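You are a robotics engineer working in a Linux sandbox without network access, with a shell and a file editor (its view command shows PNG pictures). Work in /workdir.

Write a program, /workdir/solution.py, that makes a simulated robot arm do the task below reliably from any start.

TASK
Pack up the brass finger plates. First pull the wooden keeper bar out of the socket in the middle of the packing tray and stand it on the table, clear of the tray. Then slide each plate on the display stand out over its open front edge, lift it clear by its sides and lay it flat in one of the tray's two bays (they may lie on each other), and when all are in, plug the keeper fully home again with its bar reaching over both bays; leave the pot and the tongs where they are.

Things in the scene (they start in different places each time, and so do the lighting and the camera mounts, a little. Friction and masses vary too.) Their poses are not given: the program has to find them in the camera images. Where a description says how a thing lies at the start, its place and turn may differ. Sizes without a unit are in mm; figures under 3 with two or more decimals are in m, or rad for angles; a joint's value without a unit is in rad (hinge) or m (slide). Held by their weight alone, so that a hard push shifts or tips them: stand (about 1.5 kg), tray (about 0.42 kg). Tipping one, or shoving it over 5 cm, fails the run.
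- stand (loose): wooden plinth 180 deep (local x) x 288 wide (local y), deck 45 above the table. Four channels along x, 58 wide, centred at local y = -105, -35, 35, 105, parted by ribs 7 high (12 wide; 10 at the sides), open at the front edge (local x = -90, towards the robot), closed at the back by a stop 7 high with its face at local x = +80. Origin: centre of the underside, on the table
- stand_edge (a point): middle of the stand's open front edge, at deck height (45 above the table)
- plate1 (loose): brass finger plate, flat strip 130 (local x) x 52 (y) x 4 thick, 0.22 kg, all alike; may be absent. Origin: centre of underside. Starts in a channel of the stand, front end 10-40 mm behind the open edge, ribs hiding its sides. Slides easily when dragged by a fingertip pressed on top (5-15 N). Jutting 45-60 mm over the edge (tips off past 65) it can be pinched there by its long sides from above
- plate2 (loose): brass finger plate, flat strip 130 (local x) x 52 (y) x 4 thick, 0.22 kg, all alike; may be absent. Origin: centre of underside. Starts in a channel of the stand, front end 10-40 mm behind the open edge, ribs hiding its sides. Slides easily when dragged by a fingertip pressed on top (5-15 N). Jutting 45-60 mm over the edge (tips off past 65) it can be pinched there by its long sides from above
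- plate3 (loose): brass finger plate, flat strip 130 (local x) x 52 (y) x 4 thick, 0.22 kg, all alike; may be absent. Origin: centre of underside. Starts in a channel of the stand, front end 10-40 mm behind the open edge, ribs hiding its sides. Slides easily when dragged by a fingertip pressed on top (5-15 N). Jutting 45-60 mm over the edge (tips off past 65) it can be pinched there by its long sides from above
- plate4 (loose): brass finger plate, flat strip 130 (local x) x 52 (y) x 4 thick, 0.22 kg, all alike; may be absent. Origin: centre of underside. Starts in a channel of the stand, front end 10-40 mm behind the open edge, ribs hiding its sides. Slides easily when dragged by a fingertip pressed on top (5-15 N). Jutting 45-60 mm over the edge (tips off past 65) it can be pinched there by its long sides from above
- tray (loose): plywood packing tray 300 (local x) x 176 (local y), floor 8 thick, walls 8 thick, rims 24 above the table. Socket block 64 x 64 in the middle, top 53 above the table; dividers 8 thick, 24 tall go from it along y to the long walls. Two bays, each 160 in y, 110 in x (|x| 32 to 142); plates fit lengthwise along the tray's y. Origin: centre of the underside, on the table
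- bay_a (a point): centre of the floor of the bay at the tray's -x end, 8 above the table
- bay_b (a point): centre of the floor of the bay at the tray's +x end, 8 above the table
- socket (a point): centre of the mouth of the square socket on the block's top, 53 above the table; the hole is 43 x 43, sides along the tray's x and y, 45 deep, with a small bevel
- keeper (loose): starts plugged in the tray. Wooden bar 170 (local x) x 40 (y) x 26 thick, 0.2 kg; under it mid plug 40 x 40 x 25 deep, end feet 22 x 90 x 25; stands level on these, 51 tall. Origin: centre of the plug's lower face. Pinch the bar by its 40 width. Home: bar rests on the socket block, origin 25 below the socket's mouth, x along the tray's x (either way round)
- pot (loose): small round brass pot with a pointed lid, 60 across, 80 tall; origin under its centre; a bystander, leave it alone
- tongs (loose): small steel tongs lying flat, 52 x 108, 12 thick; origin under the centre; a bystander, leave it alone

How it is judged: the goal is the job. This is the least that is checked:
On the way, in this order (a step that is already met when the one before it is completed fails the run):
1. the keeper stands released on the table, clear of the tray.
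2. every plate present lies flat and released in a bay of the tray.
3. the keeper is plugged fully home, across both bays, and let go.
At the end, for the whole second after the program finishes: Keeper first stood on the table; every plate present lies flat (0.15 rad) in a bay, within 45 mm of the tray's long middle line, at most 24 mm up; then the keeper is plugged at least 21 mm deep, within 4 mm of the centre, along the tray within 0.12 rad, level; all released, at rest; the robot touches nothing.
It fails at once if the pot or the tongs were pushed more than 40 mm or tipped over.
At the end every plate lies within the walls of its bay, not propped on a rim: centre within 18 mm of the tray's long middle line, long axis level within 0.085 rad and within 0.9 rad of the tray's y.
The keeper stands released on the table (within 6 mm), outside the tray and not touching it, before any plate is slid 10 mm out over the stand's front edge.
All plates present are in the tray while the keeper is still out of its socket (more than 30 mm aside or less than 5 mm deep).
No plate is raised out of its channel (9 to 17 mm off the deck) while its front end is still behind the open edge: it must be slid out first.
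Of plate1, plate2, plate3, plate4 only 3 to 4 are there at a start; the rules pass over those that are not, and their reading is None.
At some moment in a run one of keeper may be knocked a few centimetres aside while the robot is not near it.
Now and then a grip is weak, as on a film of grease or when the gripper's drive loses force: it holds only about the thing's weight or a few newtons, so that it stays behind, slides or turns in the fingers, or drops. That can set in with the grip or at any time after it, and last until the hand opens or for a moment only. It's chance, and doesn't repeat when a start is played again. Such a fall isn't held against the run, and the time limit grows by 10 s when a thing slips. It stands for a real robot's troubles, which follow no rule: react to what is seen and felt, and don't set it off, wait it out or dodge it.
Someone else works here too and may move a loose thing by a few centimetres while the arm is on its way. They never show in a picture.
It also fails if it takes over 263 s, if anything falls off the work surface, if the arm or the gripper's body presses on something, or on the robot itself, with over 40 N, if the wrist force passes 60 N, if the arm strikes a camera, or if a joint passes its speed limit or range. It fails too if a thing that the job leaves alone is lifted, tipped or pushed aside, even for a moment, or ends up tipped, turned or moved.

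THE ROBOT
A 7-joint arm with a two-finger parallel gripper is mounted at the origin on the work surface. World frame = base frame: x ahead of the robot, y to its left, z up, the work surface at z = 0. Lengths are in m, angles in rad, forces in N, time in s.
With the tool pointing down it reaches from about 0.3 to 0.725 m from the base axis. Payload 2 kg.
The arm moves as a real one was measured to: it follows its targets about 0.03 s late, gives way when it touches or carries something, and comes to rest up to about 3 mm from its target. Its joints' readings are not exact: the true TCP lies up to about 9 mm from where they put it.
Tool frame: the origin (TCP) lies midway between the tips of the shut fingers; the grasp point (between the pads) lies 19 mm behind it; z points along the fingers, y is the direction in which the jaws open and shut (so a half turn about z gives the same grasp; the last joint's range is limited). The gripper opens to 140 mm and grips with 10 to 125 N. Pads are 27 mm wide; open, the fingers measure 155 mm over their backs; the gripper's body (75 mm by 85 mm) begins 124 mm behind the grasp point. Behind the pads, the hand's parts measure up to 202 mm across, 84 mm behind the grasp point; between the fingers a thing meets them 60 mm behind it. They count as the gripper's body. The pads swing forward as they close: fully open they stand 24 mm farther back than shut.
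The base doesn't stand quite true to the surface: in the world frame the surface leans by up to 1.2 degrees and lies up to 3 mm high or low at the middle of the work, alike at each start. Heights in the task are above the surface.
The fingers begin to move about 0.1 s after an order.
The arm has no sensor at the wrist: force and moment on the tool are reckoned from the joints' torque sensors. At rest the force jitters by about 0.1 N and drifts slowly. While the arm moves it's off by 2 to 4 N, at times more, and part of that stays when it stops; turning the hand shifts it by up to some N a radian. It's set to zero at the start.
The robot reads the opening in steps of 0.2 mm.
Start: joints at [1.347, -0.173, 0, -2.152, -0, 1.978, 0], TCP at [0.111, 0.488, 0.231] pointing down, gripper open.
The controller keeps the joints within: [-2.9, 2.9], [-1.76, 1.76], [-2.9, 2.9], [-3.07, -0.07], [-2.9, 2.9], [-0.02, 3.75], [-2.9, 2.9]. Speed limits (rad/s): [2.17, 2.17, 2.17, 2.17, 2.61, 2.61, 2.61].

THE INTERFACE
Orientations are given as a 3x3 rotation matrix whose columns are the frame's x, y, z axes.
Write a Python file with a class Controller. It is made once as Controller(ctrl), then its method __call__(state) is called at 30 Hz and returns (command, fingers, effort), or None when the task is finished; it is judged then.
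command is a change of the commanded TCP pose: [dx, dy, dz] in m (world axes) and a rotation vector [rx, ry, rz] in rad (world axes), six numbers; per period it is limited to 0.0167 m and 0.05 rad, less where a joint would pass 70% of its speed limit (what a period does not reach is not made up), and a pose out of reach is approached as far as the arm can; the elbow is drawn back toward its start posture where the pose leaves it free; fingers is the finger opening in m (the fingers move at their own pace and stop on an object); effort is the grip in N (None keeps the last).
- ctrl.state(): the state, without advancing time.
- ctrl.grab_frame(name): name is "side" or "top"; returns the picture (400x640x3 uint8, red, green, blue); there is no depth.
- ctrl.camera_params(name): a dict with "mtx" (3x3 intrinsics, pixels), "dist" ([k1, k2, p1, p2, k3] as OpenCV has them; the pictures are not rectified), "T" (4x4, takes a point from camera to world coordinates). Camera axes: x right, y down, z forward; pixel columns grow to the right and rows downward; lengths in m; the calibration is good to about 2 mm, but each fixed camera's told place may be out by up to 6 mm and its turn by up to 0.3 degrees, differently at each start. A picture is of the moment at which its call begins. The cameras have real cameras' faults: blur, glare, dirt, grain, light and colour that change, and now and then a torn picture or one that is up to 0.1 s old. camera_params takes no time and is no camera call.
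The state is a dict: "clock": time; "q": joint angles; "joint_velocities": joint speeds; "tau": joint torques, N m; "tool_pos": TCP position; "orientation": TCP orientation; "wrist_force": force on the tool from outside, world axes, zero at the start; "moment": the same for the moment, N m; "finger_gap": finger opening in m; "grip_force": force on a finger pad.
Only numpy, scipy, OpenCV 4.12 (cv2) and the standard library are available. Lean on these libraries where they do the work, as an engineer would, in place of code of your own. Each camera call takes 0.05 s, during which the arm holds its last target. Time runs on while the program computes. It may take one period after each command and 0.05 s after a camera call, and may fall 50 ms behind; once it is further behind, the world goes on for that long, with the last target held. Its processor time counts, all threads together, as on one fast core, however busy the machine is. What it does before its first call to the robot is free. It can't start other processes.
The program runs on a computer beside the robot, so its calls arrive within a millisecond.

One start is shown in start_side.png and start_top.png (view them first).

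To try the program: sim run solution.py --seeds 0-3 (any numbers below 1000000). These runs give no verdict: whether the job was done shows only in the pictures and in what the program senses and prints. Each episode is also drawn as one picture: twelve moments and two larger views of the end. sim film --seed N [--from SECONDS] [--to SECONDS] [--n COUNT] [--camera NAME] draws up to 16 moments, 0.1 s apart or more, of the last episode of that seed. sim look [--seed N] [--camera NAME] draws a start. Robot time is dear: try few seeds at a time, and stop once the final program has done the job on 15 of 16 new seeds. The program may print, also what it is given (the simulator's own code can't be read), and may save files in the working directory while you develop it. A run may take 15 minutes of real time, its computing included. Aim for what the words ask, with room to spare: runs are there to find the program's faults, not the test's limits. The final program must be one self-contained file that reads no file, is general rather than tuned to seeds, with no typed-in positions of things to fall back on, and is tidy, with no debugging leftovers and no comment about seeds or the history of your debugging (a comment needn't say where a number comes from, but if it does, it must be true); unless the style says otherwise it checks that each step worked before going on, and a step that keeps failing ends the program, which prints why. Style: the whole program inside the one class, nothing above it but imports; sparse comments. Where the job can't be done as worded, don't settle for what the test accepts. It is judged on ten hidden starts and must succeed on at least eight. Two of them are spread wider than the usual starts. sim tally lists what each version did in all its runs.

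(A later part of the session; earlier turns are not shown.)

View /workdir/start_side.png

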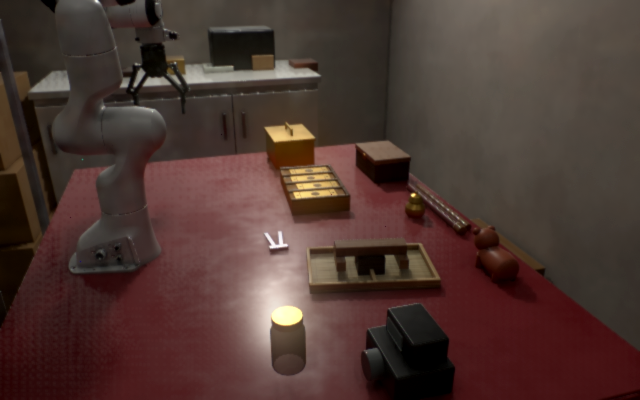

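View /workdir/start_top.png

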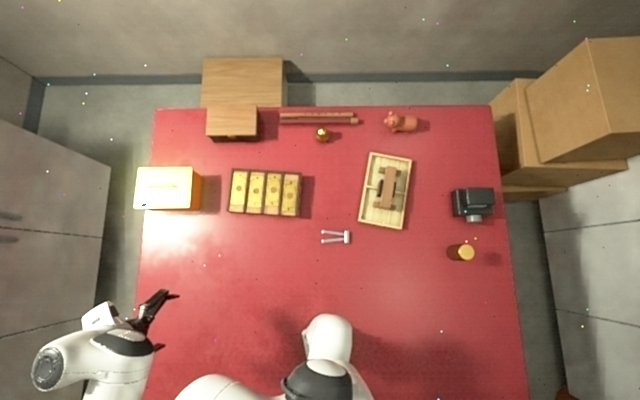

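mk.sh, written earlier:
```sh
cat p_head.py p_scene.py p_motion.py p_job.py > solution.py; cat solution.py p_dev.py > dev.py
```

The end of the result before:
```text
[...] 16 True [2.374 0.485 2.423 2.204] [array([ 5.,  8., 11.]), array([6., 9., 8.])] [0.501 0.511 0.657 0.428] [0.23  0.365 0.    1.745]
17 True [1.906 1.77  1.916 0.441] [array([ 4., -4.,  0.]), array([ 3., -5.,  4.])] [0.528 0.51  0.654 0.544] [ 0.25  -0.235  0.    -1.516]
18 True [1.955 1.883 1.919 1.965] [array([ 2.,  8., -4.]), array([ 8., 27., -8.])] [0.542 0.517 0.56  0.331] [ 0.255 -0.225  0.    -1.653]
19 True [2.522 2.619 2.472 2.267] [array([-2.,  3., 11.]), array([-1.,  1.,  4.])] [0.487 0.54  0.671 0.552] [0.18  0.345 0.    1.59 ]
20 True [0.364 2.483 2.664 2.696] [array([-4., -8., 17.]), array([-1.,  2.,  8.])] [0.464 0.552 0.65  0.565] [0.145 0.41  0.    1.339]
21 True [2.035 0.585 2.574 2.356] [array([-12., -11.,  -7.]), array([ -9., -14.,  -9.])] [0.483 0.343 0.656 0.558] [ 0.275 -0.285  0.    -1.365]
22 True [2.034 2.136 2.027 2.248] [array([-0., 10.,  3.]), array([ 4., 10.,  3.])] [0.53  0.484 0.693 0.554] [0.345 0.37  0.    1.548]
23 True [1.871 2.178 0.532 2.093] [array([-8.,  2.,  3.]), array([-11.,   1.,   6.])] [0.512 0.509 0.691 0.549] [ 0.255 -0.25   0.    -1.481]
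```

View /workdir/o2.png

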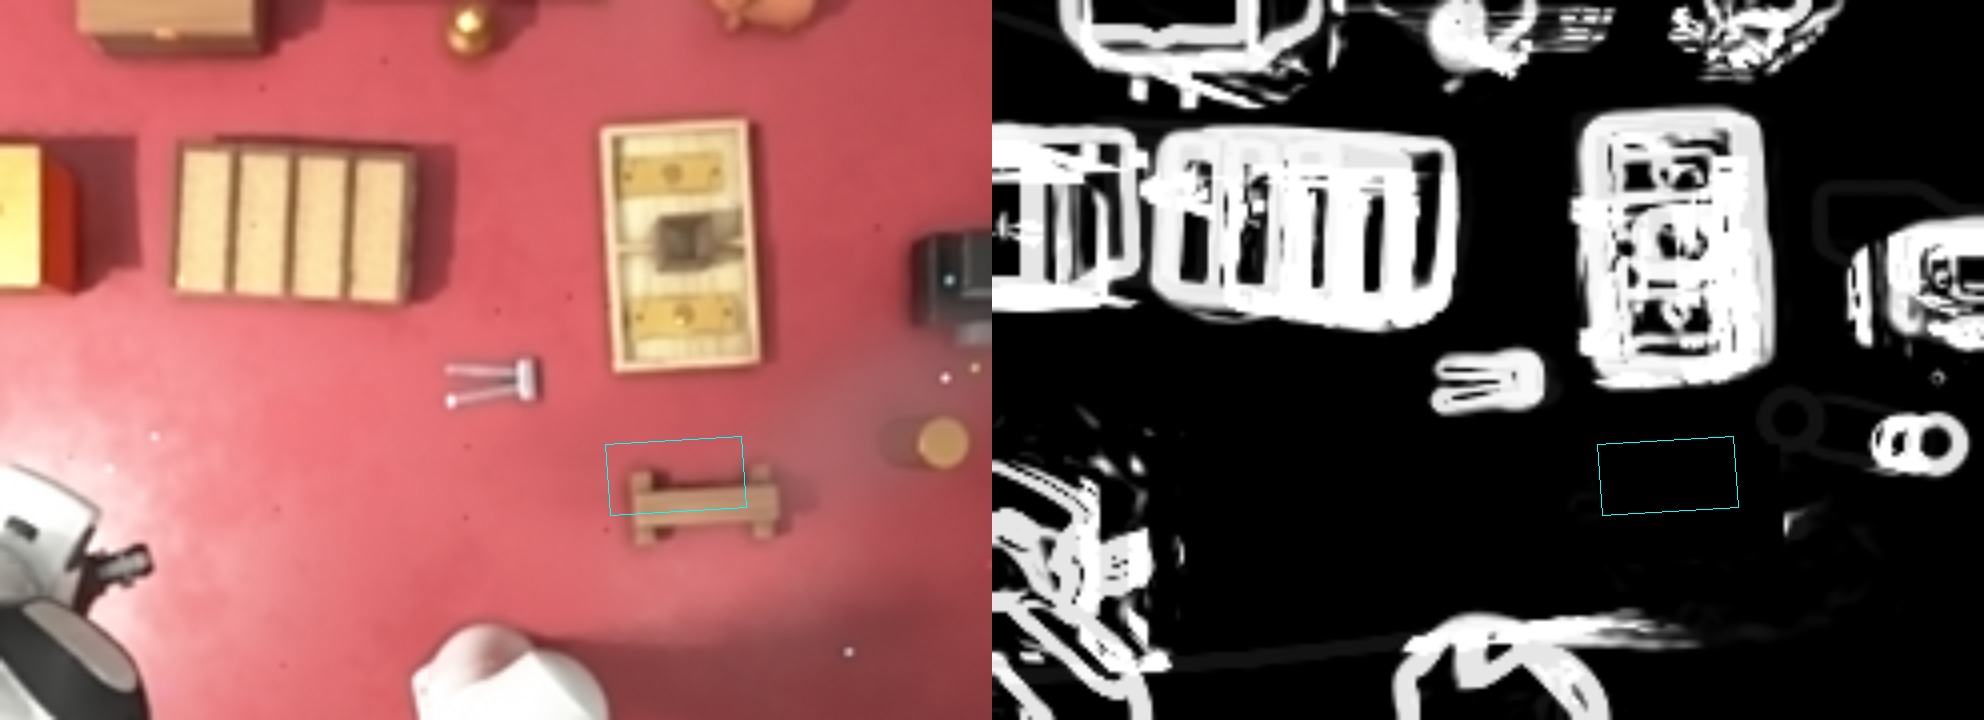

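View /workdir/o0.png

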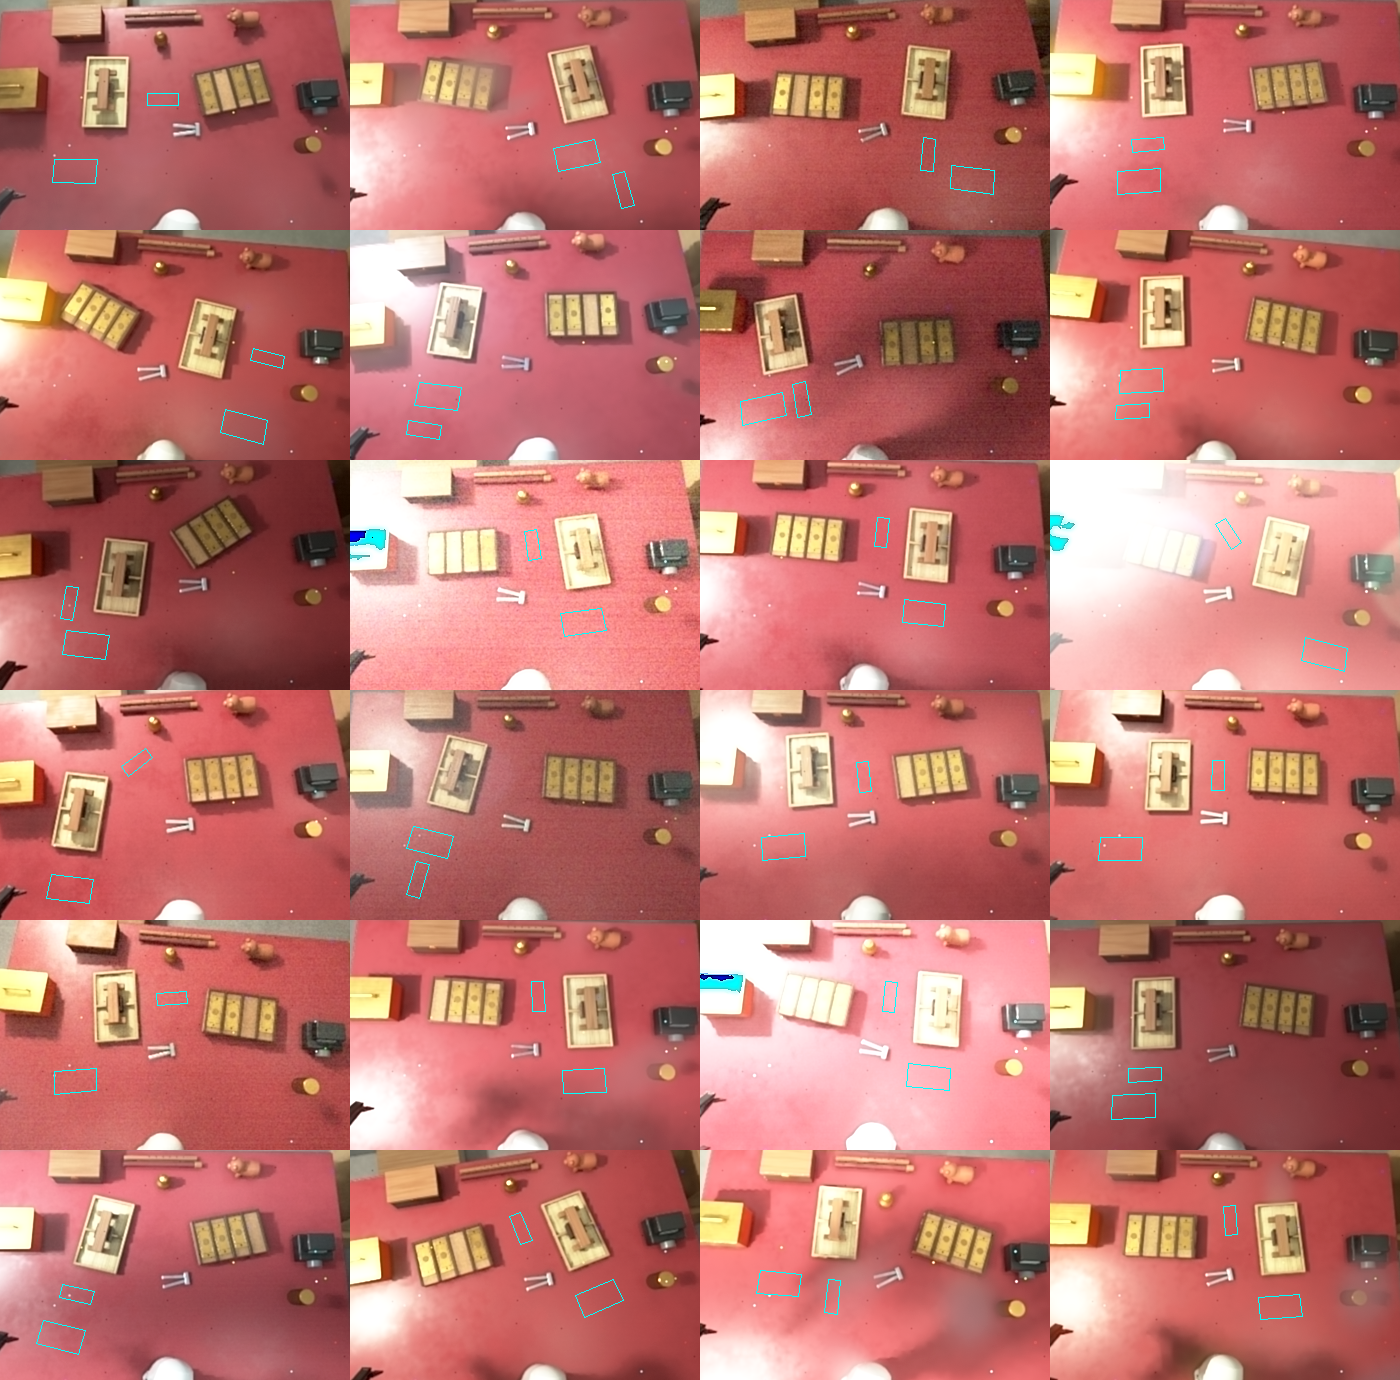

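```bash
cd /workdir && (cat dev.py; echo "SALT=1; PLAN=[('keeper',2,(2.3,3.3))]"; cat p_fault.py) > fault.py; (cat dev.py; echo "SALT=2; PLAN=[('keeper',2,(4.6,5.6))]"; cat p_fault.py) > fault2.py; mv d/r*.pkl old/; sim run fault.py --seeds 17 > f1.txt & sim run fault2.py --seeds 2 > f2.txt; wait; cut -c1-230 f1.txt f2.txt
```

```text
seed 17: ran (193.31 s, 21.89 s of it while the program computed)
  peaks (forces smoothed over 0.04 s; joint_speed as a share of its limit): {'wrist_N': 13.0, 'joint_speed': 0.51}; upsets: ['keeper knocked at 20.2 s']
  printed:
    {('keeper', 2): 3.1237240582614367}
    0.0 survey {'tray': array([ 0.5363, -0.2508,  0.    ,  0.0551]), 'stand': array([ 0.562 ,  0.2472,  0.    , -0.0527])} {0: (-10, 1.86), 1: (12, 1.8), 2: (2, 1.9), 3: (6, 0.48)}
    22.2   mark -11.3 predicted 0.0
    22.2 look {'tray': [537, -243, 58, 0.51, 0.51], 'stand': [562, 247, -53, 0.66, 0.54], 'keeper': [212, -265, -1521, 0.56, 0.44]} laid None  {}
    29.7   mark 7.7 predicted 1.1
    41.2   {0: (-79, 1.44)}
    58.1 look {'tray': [537, -244, 58, 0.52, 0.5], 'stand': [562, 246, -51, 0.66, 0.57], 'keeper': [212, -265, -1521, 0.55, 0.44]} laid [ -86.    0.    8. 1562.]  {}
    70.1   {2: (-79, 1.51)}
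    89.1 look {'tray': [537, -244, 57, 0.54, 0.52], 'stand': [562, 246, -50, 0.66, 0.6], 'keeper': [212, -265, -1521, 0.56, 0.44]} laid [  92.    0.    8. 1570.]  {}
    101.5   {1: (-79, 1.45)}
    118.9   find plate 0.08 [ 0.4495 -0.2563  0.0121 -1.5201] 0.19 exp [ 0.4483 -0.249   0.012   1.6276]
    118.9 look {'tray': [537, -244, 57, 0.54, 0.54], 'stand': [562, 246, -51, 0.69, 0.63], 'keeper': [212, -265, -1521, 0.55, 0.45]} laid [ -89.    0.   12. 1570.]  {}
    127.7   {}
    138.4 INJECTED DROP keeper [ 0.5157 -0.2559  0.1024 -0.0699]
    139 s, plugging the keeper: the keeper slipped out of the fingers
    143.0   find keeper 0.2 [ 0.1929 -0.2622  0.     -1.5693] 0.07 exp [ 0.5226 -0.2599  0.0713  0.0079]
    143 s, backing off: the keeper is nowhere to be seen
    147.6   find keeper 0.2 [ 0.5476 -0.2536  0.053   0.0368] 0.13 exp [ 0.5226 -0.2599  0.0713  0.0079]
    147.6 look {'tray': [537, -244, 57, 0.44, 0.39], 'stand': [562, 246, -51, 0.69, 0.63]} laid [ -89.    0.   12. 1570.] (array([ 0.5476, -0.2536,  0.053 ,  0.0368]), array([-0., -0.])) {}
    168.5 look {'tray': [537, -244, 57, 0.54, 0.55], 'stand': [562, 245, -51, 0.69, 0.63], 'keeper': [253, -224, -1508, 0.55, 0.47]} laid [ -89.    0.   12. 1570.]  {}
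    168.5   mark 2.2 predicted 4.7
    180.9   in hand -0.5
    184.7   peck 0.7
    189.8 look {'tray': [537, -245, 57, 0.45, 0.37], 'stand': [562, 245, -51, 0.69, 0.63]} laid [ -89.    0.   12. 1570.]  {}
    Done: 3 plates packed and the keeper home.
    /workdir/d/r17992379136.pkl weak at [13.9, 138.6]
seed 17 drawn, picture: /workdir/pics/film_59_17.png
1 run
seed 2: ran (161.3 s, 13.85 s of it while the program computed)
  peaks (forces smoothed over 0.04 s; joint_speed as a share of its limit): {'wrist_N': 12.79, 'joint_speed': 0.46}; upsets: ['keeper knocked at 44.2 s']
  printed:
    {('keeper', 2): 5.229628172039527}
    0.0 survey {'tray': array([ 0.5652, -0.2444,  0.    , -0.225 ]), 'stand': array([ 0.5524,  0.2464,  0.    , -0.1621])} {0: (3, 2.55), 1: (3, 2.42), 2: (-1, 0.87), 3: (0, 2.8)}
    23.0   mark -7.7 predicted 0.0
    23.0 look {'tray': [566, -241, -224, 0.52, 0.47], 'stand': [552, 246, -162, 0.68, 0.34], 'keeper': [163, -367, -1790, 0.54, 0.52]} laid None  {}
    23.0   mark -10.2 predicted -0.0
    30.1   mark -2.2 predicted -5.5
    41.6   {3: (-79, 2.22)}
    60.1 look {'tray': [567, -242, -226, 0.52, 0.44], 'stand': [552, 246, -163, 0.66, 0.36], 'keeper': [203, -392, -1791, 0.55, 0.44]} laid [ -87.   -1.    8. 1565.]  {}
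    72.4 look {'tray': [567, -242, -225, 0.55, 0.49], 'stand': [553, 246, -164, 0.65, 0.36], 'keeper': [203, -391, -1792, 0.55, 0.44]} laid [ -87.   -1.    8. 1565.]  {0: -79}
    91.1 look {'tray': [567, -242, -225, 0.52, 0.47], 'stand': [552, 246, -161, 0.65, 0.41], 'keeper': [204, -391, -1791, 0.56, 0.44]} laid [  89.    3.    8. 1549.]  {}
    103.2   {1: (-79, 1.42)}
    120.8   find plate 0.08 [ 0.4953 -0.2404  0.0121  1.2403] 0.18 exp [ 0.4799 -0.2218  0.012   1.3459]
    120.8 look {'tray': [567, -242, -226, 0.55, 0.48], 'stand': [552, 246, -162, 0.65, 0.5], 'keeper': [204, -391, -1789, 0.55, 0.44]} laid [  -89.     0.    12. -1570.]  {}
    129.5   {}
    141.6   in hand -1.2
    143.1 INJECTED DROP keeper [ 0.5582 -0.2477  0.105  -0.2255]
    143 s, plugging the keeper: the keeper slipped out of the fingers
    147.6 look {'tray': [566, -242, -224, 0.44, 0.29], 'stand': [552, 246, -162, 0.65, 0.49]} laid [  -89.     0.    12. -1570.]  {}
    159.3   {}
    Done: 3 plates packed and the keeper home.
    /workdir/d/r17992378698.pkl weak at [143.2]
seed 2 drawn, picture: /workdir/pics/film_58_2.png
1 run
```

```bash
cd /workdir && python3 a3.py d/r*.pkl; cat a3.py
```

View /workdir/o1.png

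```text
import pickle,sys,cv2,numpy as np
from h import *; from solution import Controller
ims=[]
for fn in sys.argv[1:]:
    L,I=pickle.load(open(fn,'rb')); S=[s for s in I if 'top' in s]; c=Controller(Fake(S[0])); tr=S[-1]['mem']['pose']['tray']
    P=c.placed(tr,c.grid(np.arange(0.17,-0.17,-0.001),np.arange(0.11,-0.11,-0.001),0.016)); row=[]
    for s in (S[-2],S[-1]):
        c.images['top']=s['top'][0]; row.append(c.plan_view('top',P))
    ims.append(np.vstack([np.hstack(row),overlay(c,S[-1]['side'][0],'side',[],147,3,tr[:3])[60:300,:440]]))
while len(ims)%4: ims.append(ims[0]*0)
cv2.imwrite('o1.png',np.vstack([np.hstack(ims[i:i+4]) for i in range(0,len(ims),4)])[...,::-1])
```

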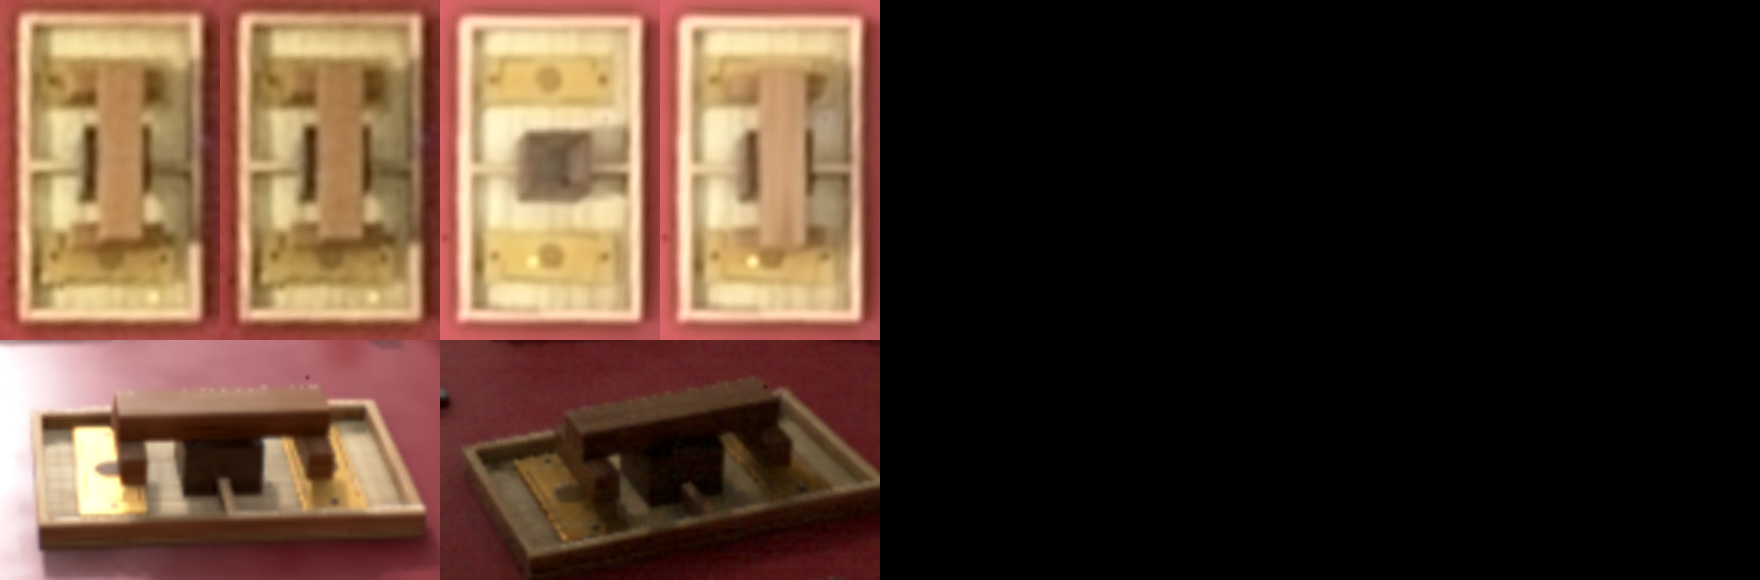

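```bash
cd /workdir && sh mk.sh && md5sum solution.py && awk 'length>120' solution.py; grep -n -i "dbg\|seed\|debug\|open(" solution.py; grep -n "#" solution.py; sim run solution.py --seeds 100-103
```

```text
6539a1d6b8e4364a350d7a878641c023  solution.py
12:    # Boxes: centre x, y, half length, half width, bottom, top (mm), material.
34:    # The work surface as the arm felt it: rotation vector and height at the base. Contacts are still made by touch.
57:        # An earlier top picture, and the ratio of the latest to it, are treated as two more cameras.
63:        self.plates, self.evidence = {}, {}  # by channel: the plate's centre along it, and how clearly it shows
64:        self.felt = set()  # channels in which a plate has been touched
65:        self.laid = []  # poses of the packed plates in the tray's frame
67:        self.seated = None  # whether the keeper has been felt to be fully home; None if not felt
68:        self.load = None  # kind of the thing that has been handled and not yet seen in a proper place
71:        self.stray = None  # pose and slopes of the load where it lies
92:    # Geometry. A pose is x, y, z, yaw in a frame that lies in the work surface.
146:    # Vision
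301:    # The scene
490:        # A plate that stayed where it was, or fell squarely on another, hardly changes the picture.
554:    # Motion
671:    # The job
683:            # The pinch may nudge the tray, so it is compared with the tray as seen now, unless that has been moved.
730:        # The keeper is turned across the tray, so that its two pinches give both parts of the arm's offset.
854:            # Off the table it is pinched by bar and plug together.
864:            # The fingertips swing forward as they shut.
867:        # A keeper that lies rolled is wider in the fingers; set on the table, it falls back on its feet.
897:        # The arm creeps sideways as it starts down; that is measured just over the socket and taken out.
901:        # The plug is offered at points on a widening spiral until it goes in.
seed 100: ran (174.82 s, 16.06 s of it while the program computed)
  peaks (forces smoothed over 0.04 s; joint_speed as a share of its limit): {'wrist_N': 11.41, 'joint_speed': 0.5}; upsets: ['keeper knocked at 18.4 s']
  printed:
    Done: 4 plates packed and the keeper home.
seed 101: ran (149.96 s, 12.56 s of it while the program computed)
  peaks (forces smoothed over 0.04 s; joint_speed as a share of its limit): {'wrist_N': 12.06, 'joint_speed': 0.48}; upsets: ['keeper knocked at 30.2 s']
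  printed:
    Done: 3 plates packed and the keeper home.
seed 102: ran (151.26 s, 14.09 s of it while the program computed)
  peaks (forces smoothed over 0.04 s; joint_speed as a share of its limit): {'wrist_N': 12.93, 'joint_speed': 0.48}; upsets: ['keeper knocked at 51.6 s']
  printed:
    Done: 3 plates packed and the keeper home.
seed 103: ran (159.51 s, 14.56 s of it while the program computed)
  peaks (forces smoothed over 0.04 s; joint_speed as a share of its limit): {'wrist_N': 12.37, 'joint_speed': 0.47}; upsets: ['keeper knocked at 33.0 s']
  printed:
    46 s, packing the plate from channel 1: the grip is weak
    Done: 3 plates packed and the keeper home.
seed 100 drawn, picture: /workdir/pics/film_63_100.png
seed 101 drawn, picture: /workdir/pics/film_63_101.png
seed 102 drawn, picture: /workdir/pics/film_63_102.png
seed 103 drawn, picture: /workdir/pics/film_63_103.png
4 run
```

View /workdir/pics/film_63_103.png

```bash
cd /workdir && cat > ends.py <<'E'
import sys,cv2,numpy as np
rows=[]
for f in sys.argv[1:]:
    im=cv2.imread(f); t=im[675+90:675+330,110:520]; s=im[675+110:675+350,600+170:600+530]
    r=cv2.resize(np.hstack([t,s]),None,fx=2,fy=2,interpolation=cv2.INTER_CUBIC); cv2.putText(r,f[-7:-4],(5,30),0,1,(0,255,255),2); rows.append(r)
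cv2.imwrite('o1.png',np.vstack(rows))
E
python3 ends.py pics/film_63_10[0-3].png
```

View /workdir/o1.png

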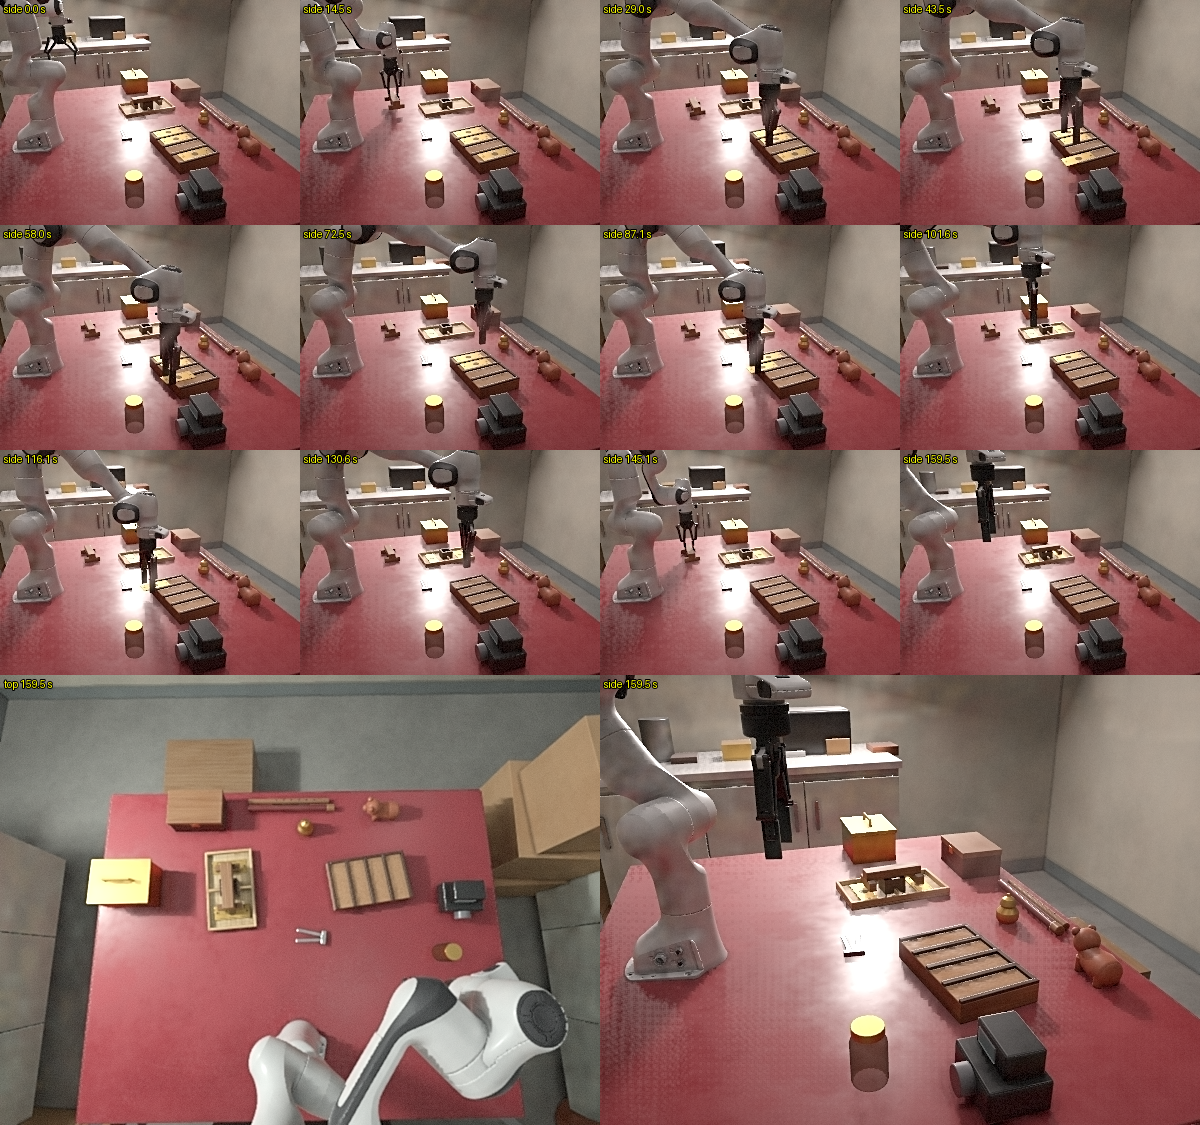

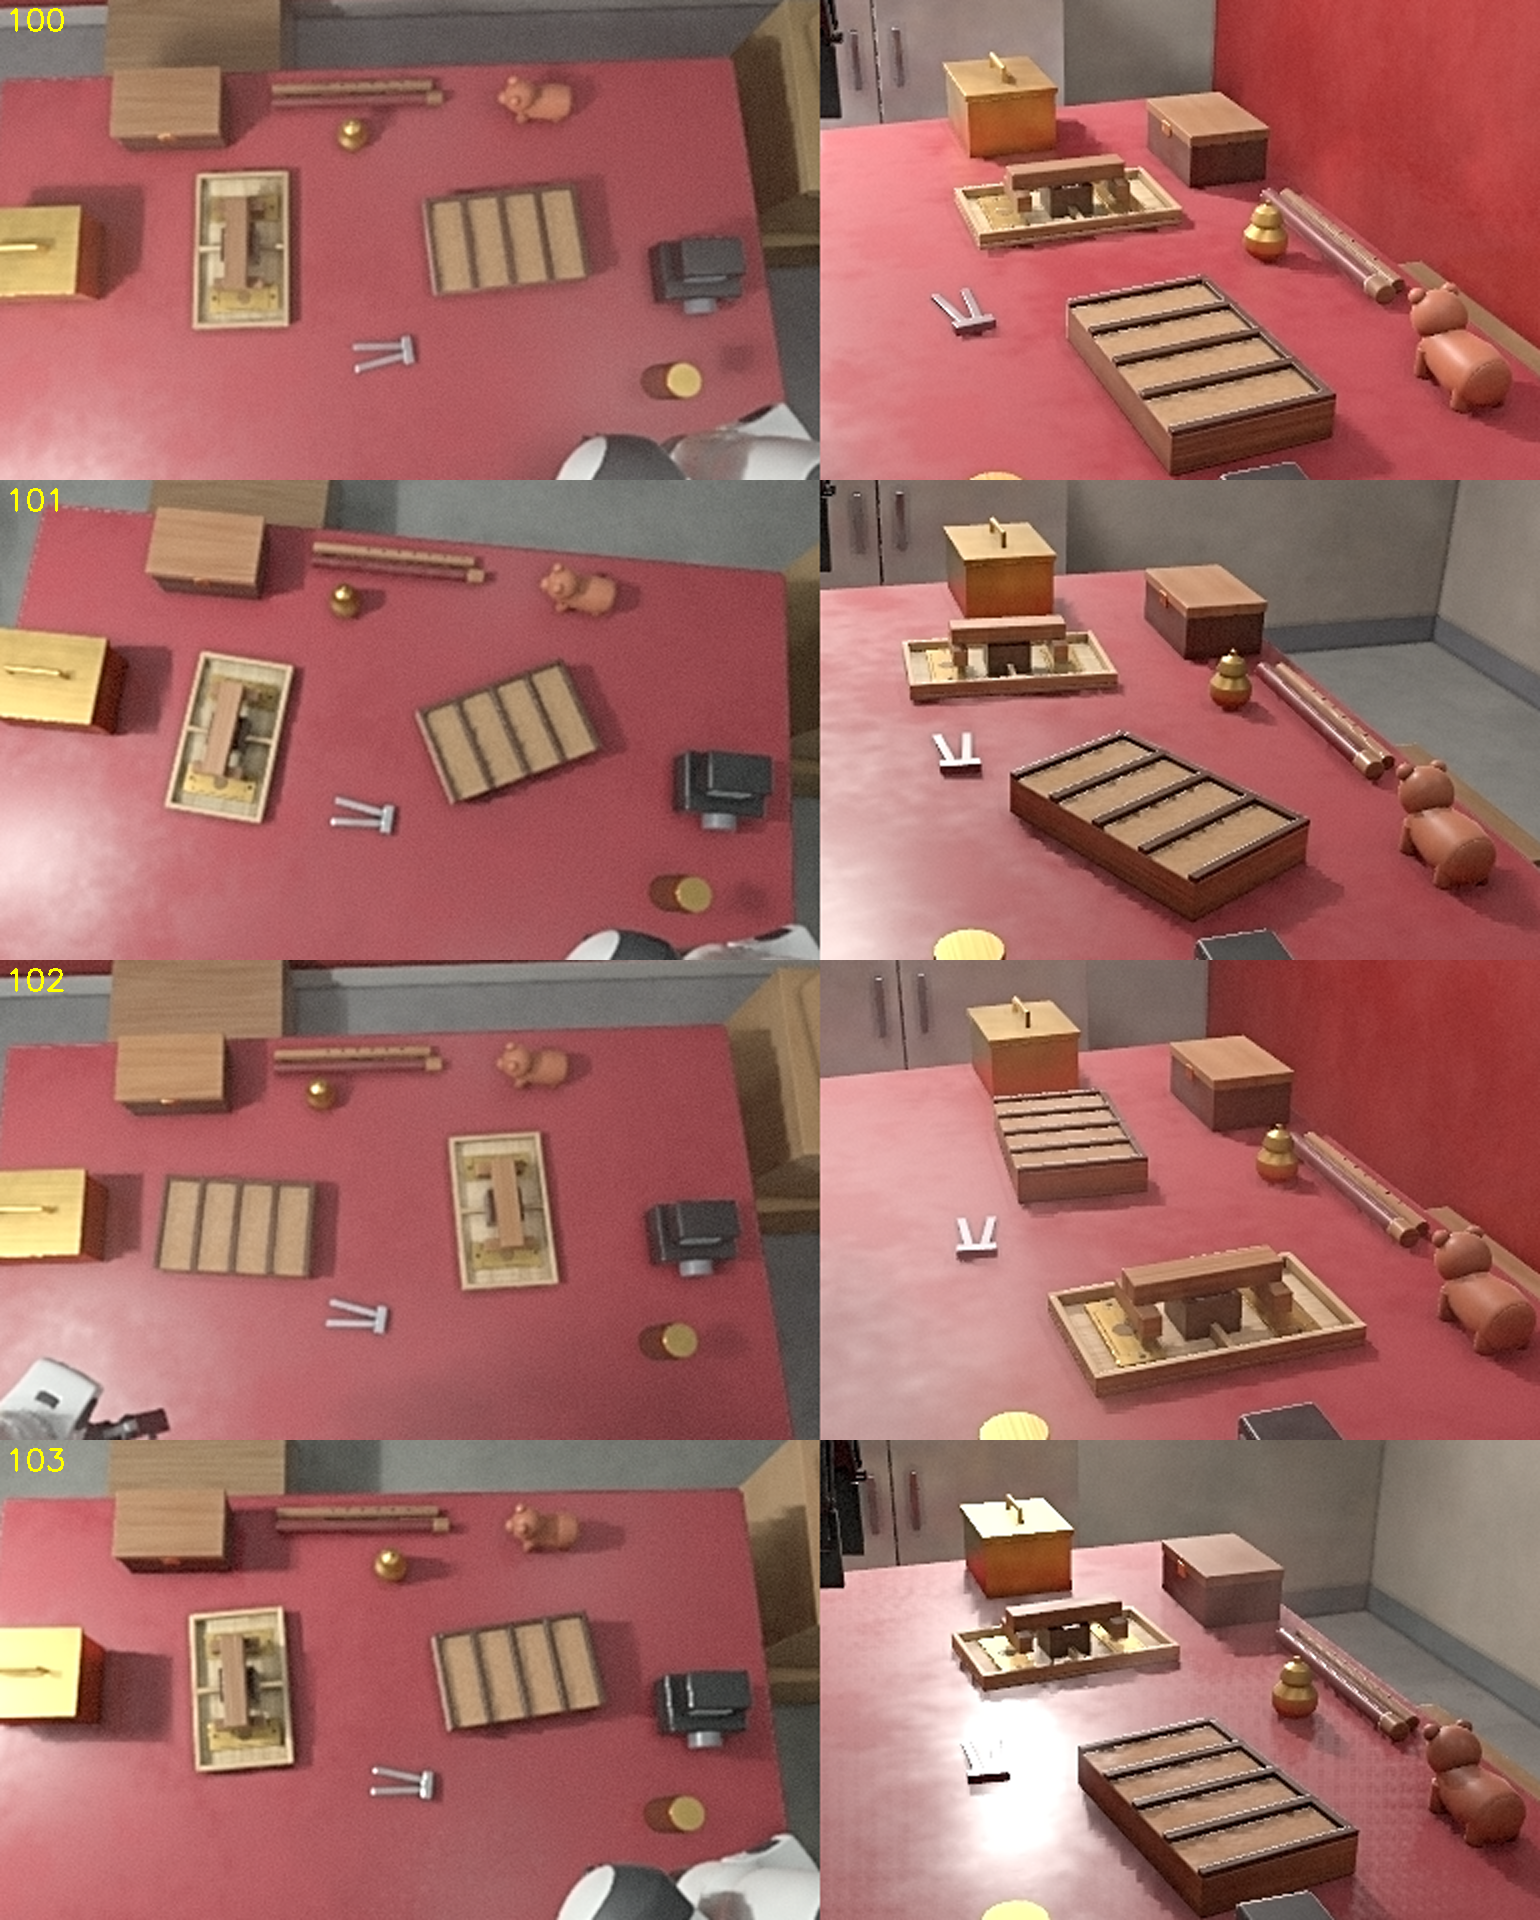

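```bash
cd /workdir && sim run solution.py --seeds 104-107 | tee r2.txt; python3 ends.py $(grep -o "/workdir/pics/[^ ]*" r2.txt)
```

View /workdir/o1.png

```text
seed 104: ran (208.96 s, 18.23 s of it while the program computed)
  peaks (forces smoothed over 0.04 s; joint_speed as a share of its limit): {'wrist_N': 13.3, 'joint_speed': 0.53}; upsets: ['keeper knocked at 27.9 s']
  printed:
    170 s, plugging the keeper: the plug does not find the socket
    Done: 3 plates packed and the keeper home.
seed 105: ran (206.12 s, 19.6 s of it while the program computed)
  peaks (forces smoothed over 0.04 s; joint_speed as a share of its limit): {'wrist_N': 13.55, 'joint_speed': 0.5}; upsets: ['keeper knocked at 44.3 s']
  printed:
    86 s, packing the plate from channel 3: the plate caught on the tray
    Done: 4 plates packed and the keeper home.
seed 106: ran (148.34 s, 12.07 s of it while the program computed)
  peaks (forces smoothed over 0.04 s; joint_speed as a share of its limit): {'wrist_N': 13.31, 'joint_speed': 0.46}; upsets: ['keeper knocked at 49.1 s']
  printed:
    Done: 3 plates packed and the keeper home.
seed 107: ran (175.23 s, 14.8 s of it while the program computed)
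  peaks (forces smoothed over 0.04 s; joint_speed as a share of its limit): {'wrist_N': 12.51, 'joint_speed': 0.48}; upsets: ['keeper knocked at 20.2 s']
  printed:
    Done: 4 plates packed and the keeper home.
seed 104 drawn, picture: /workdir/pics/film_67_104.png
seed 105 drawn, picture: /workdir/pics/film_67_105.png
seed 106 drawn, picture: /workdir/pics/film_67_106.png
seed 107 drawn, picture: /workdir/pics/film_67_107.png
4 run
```

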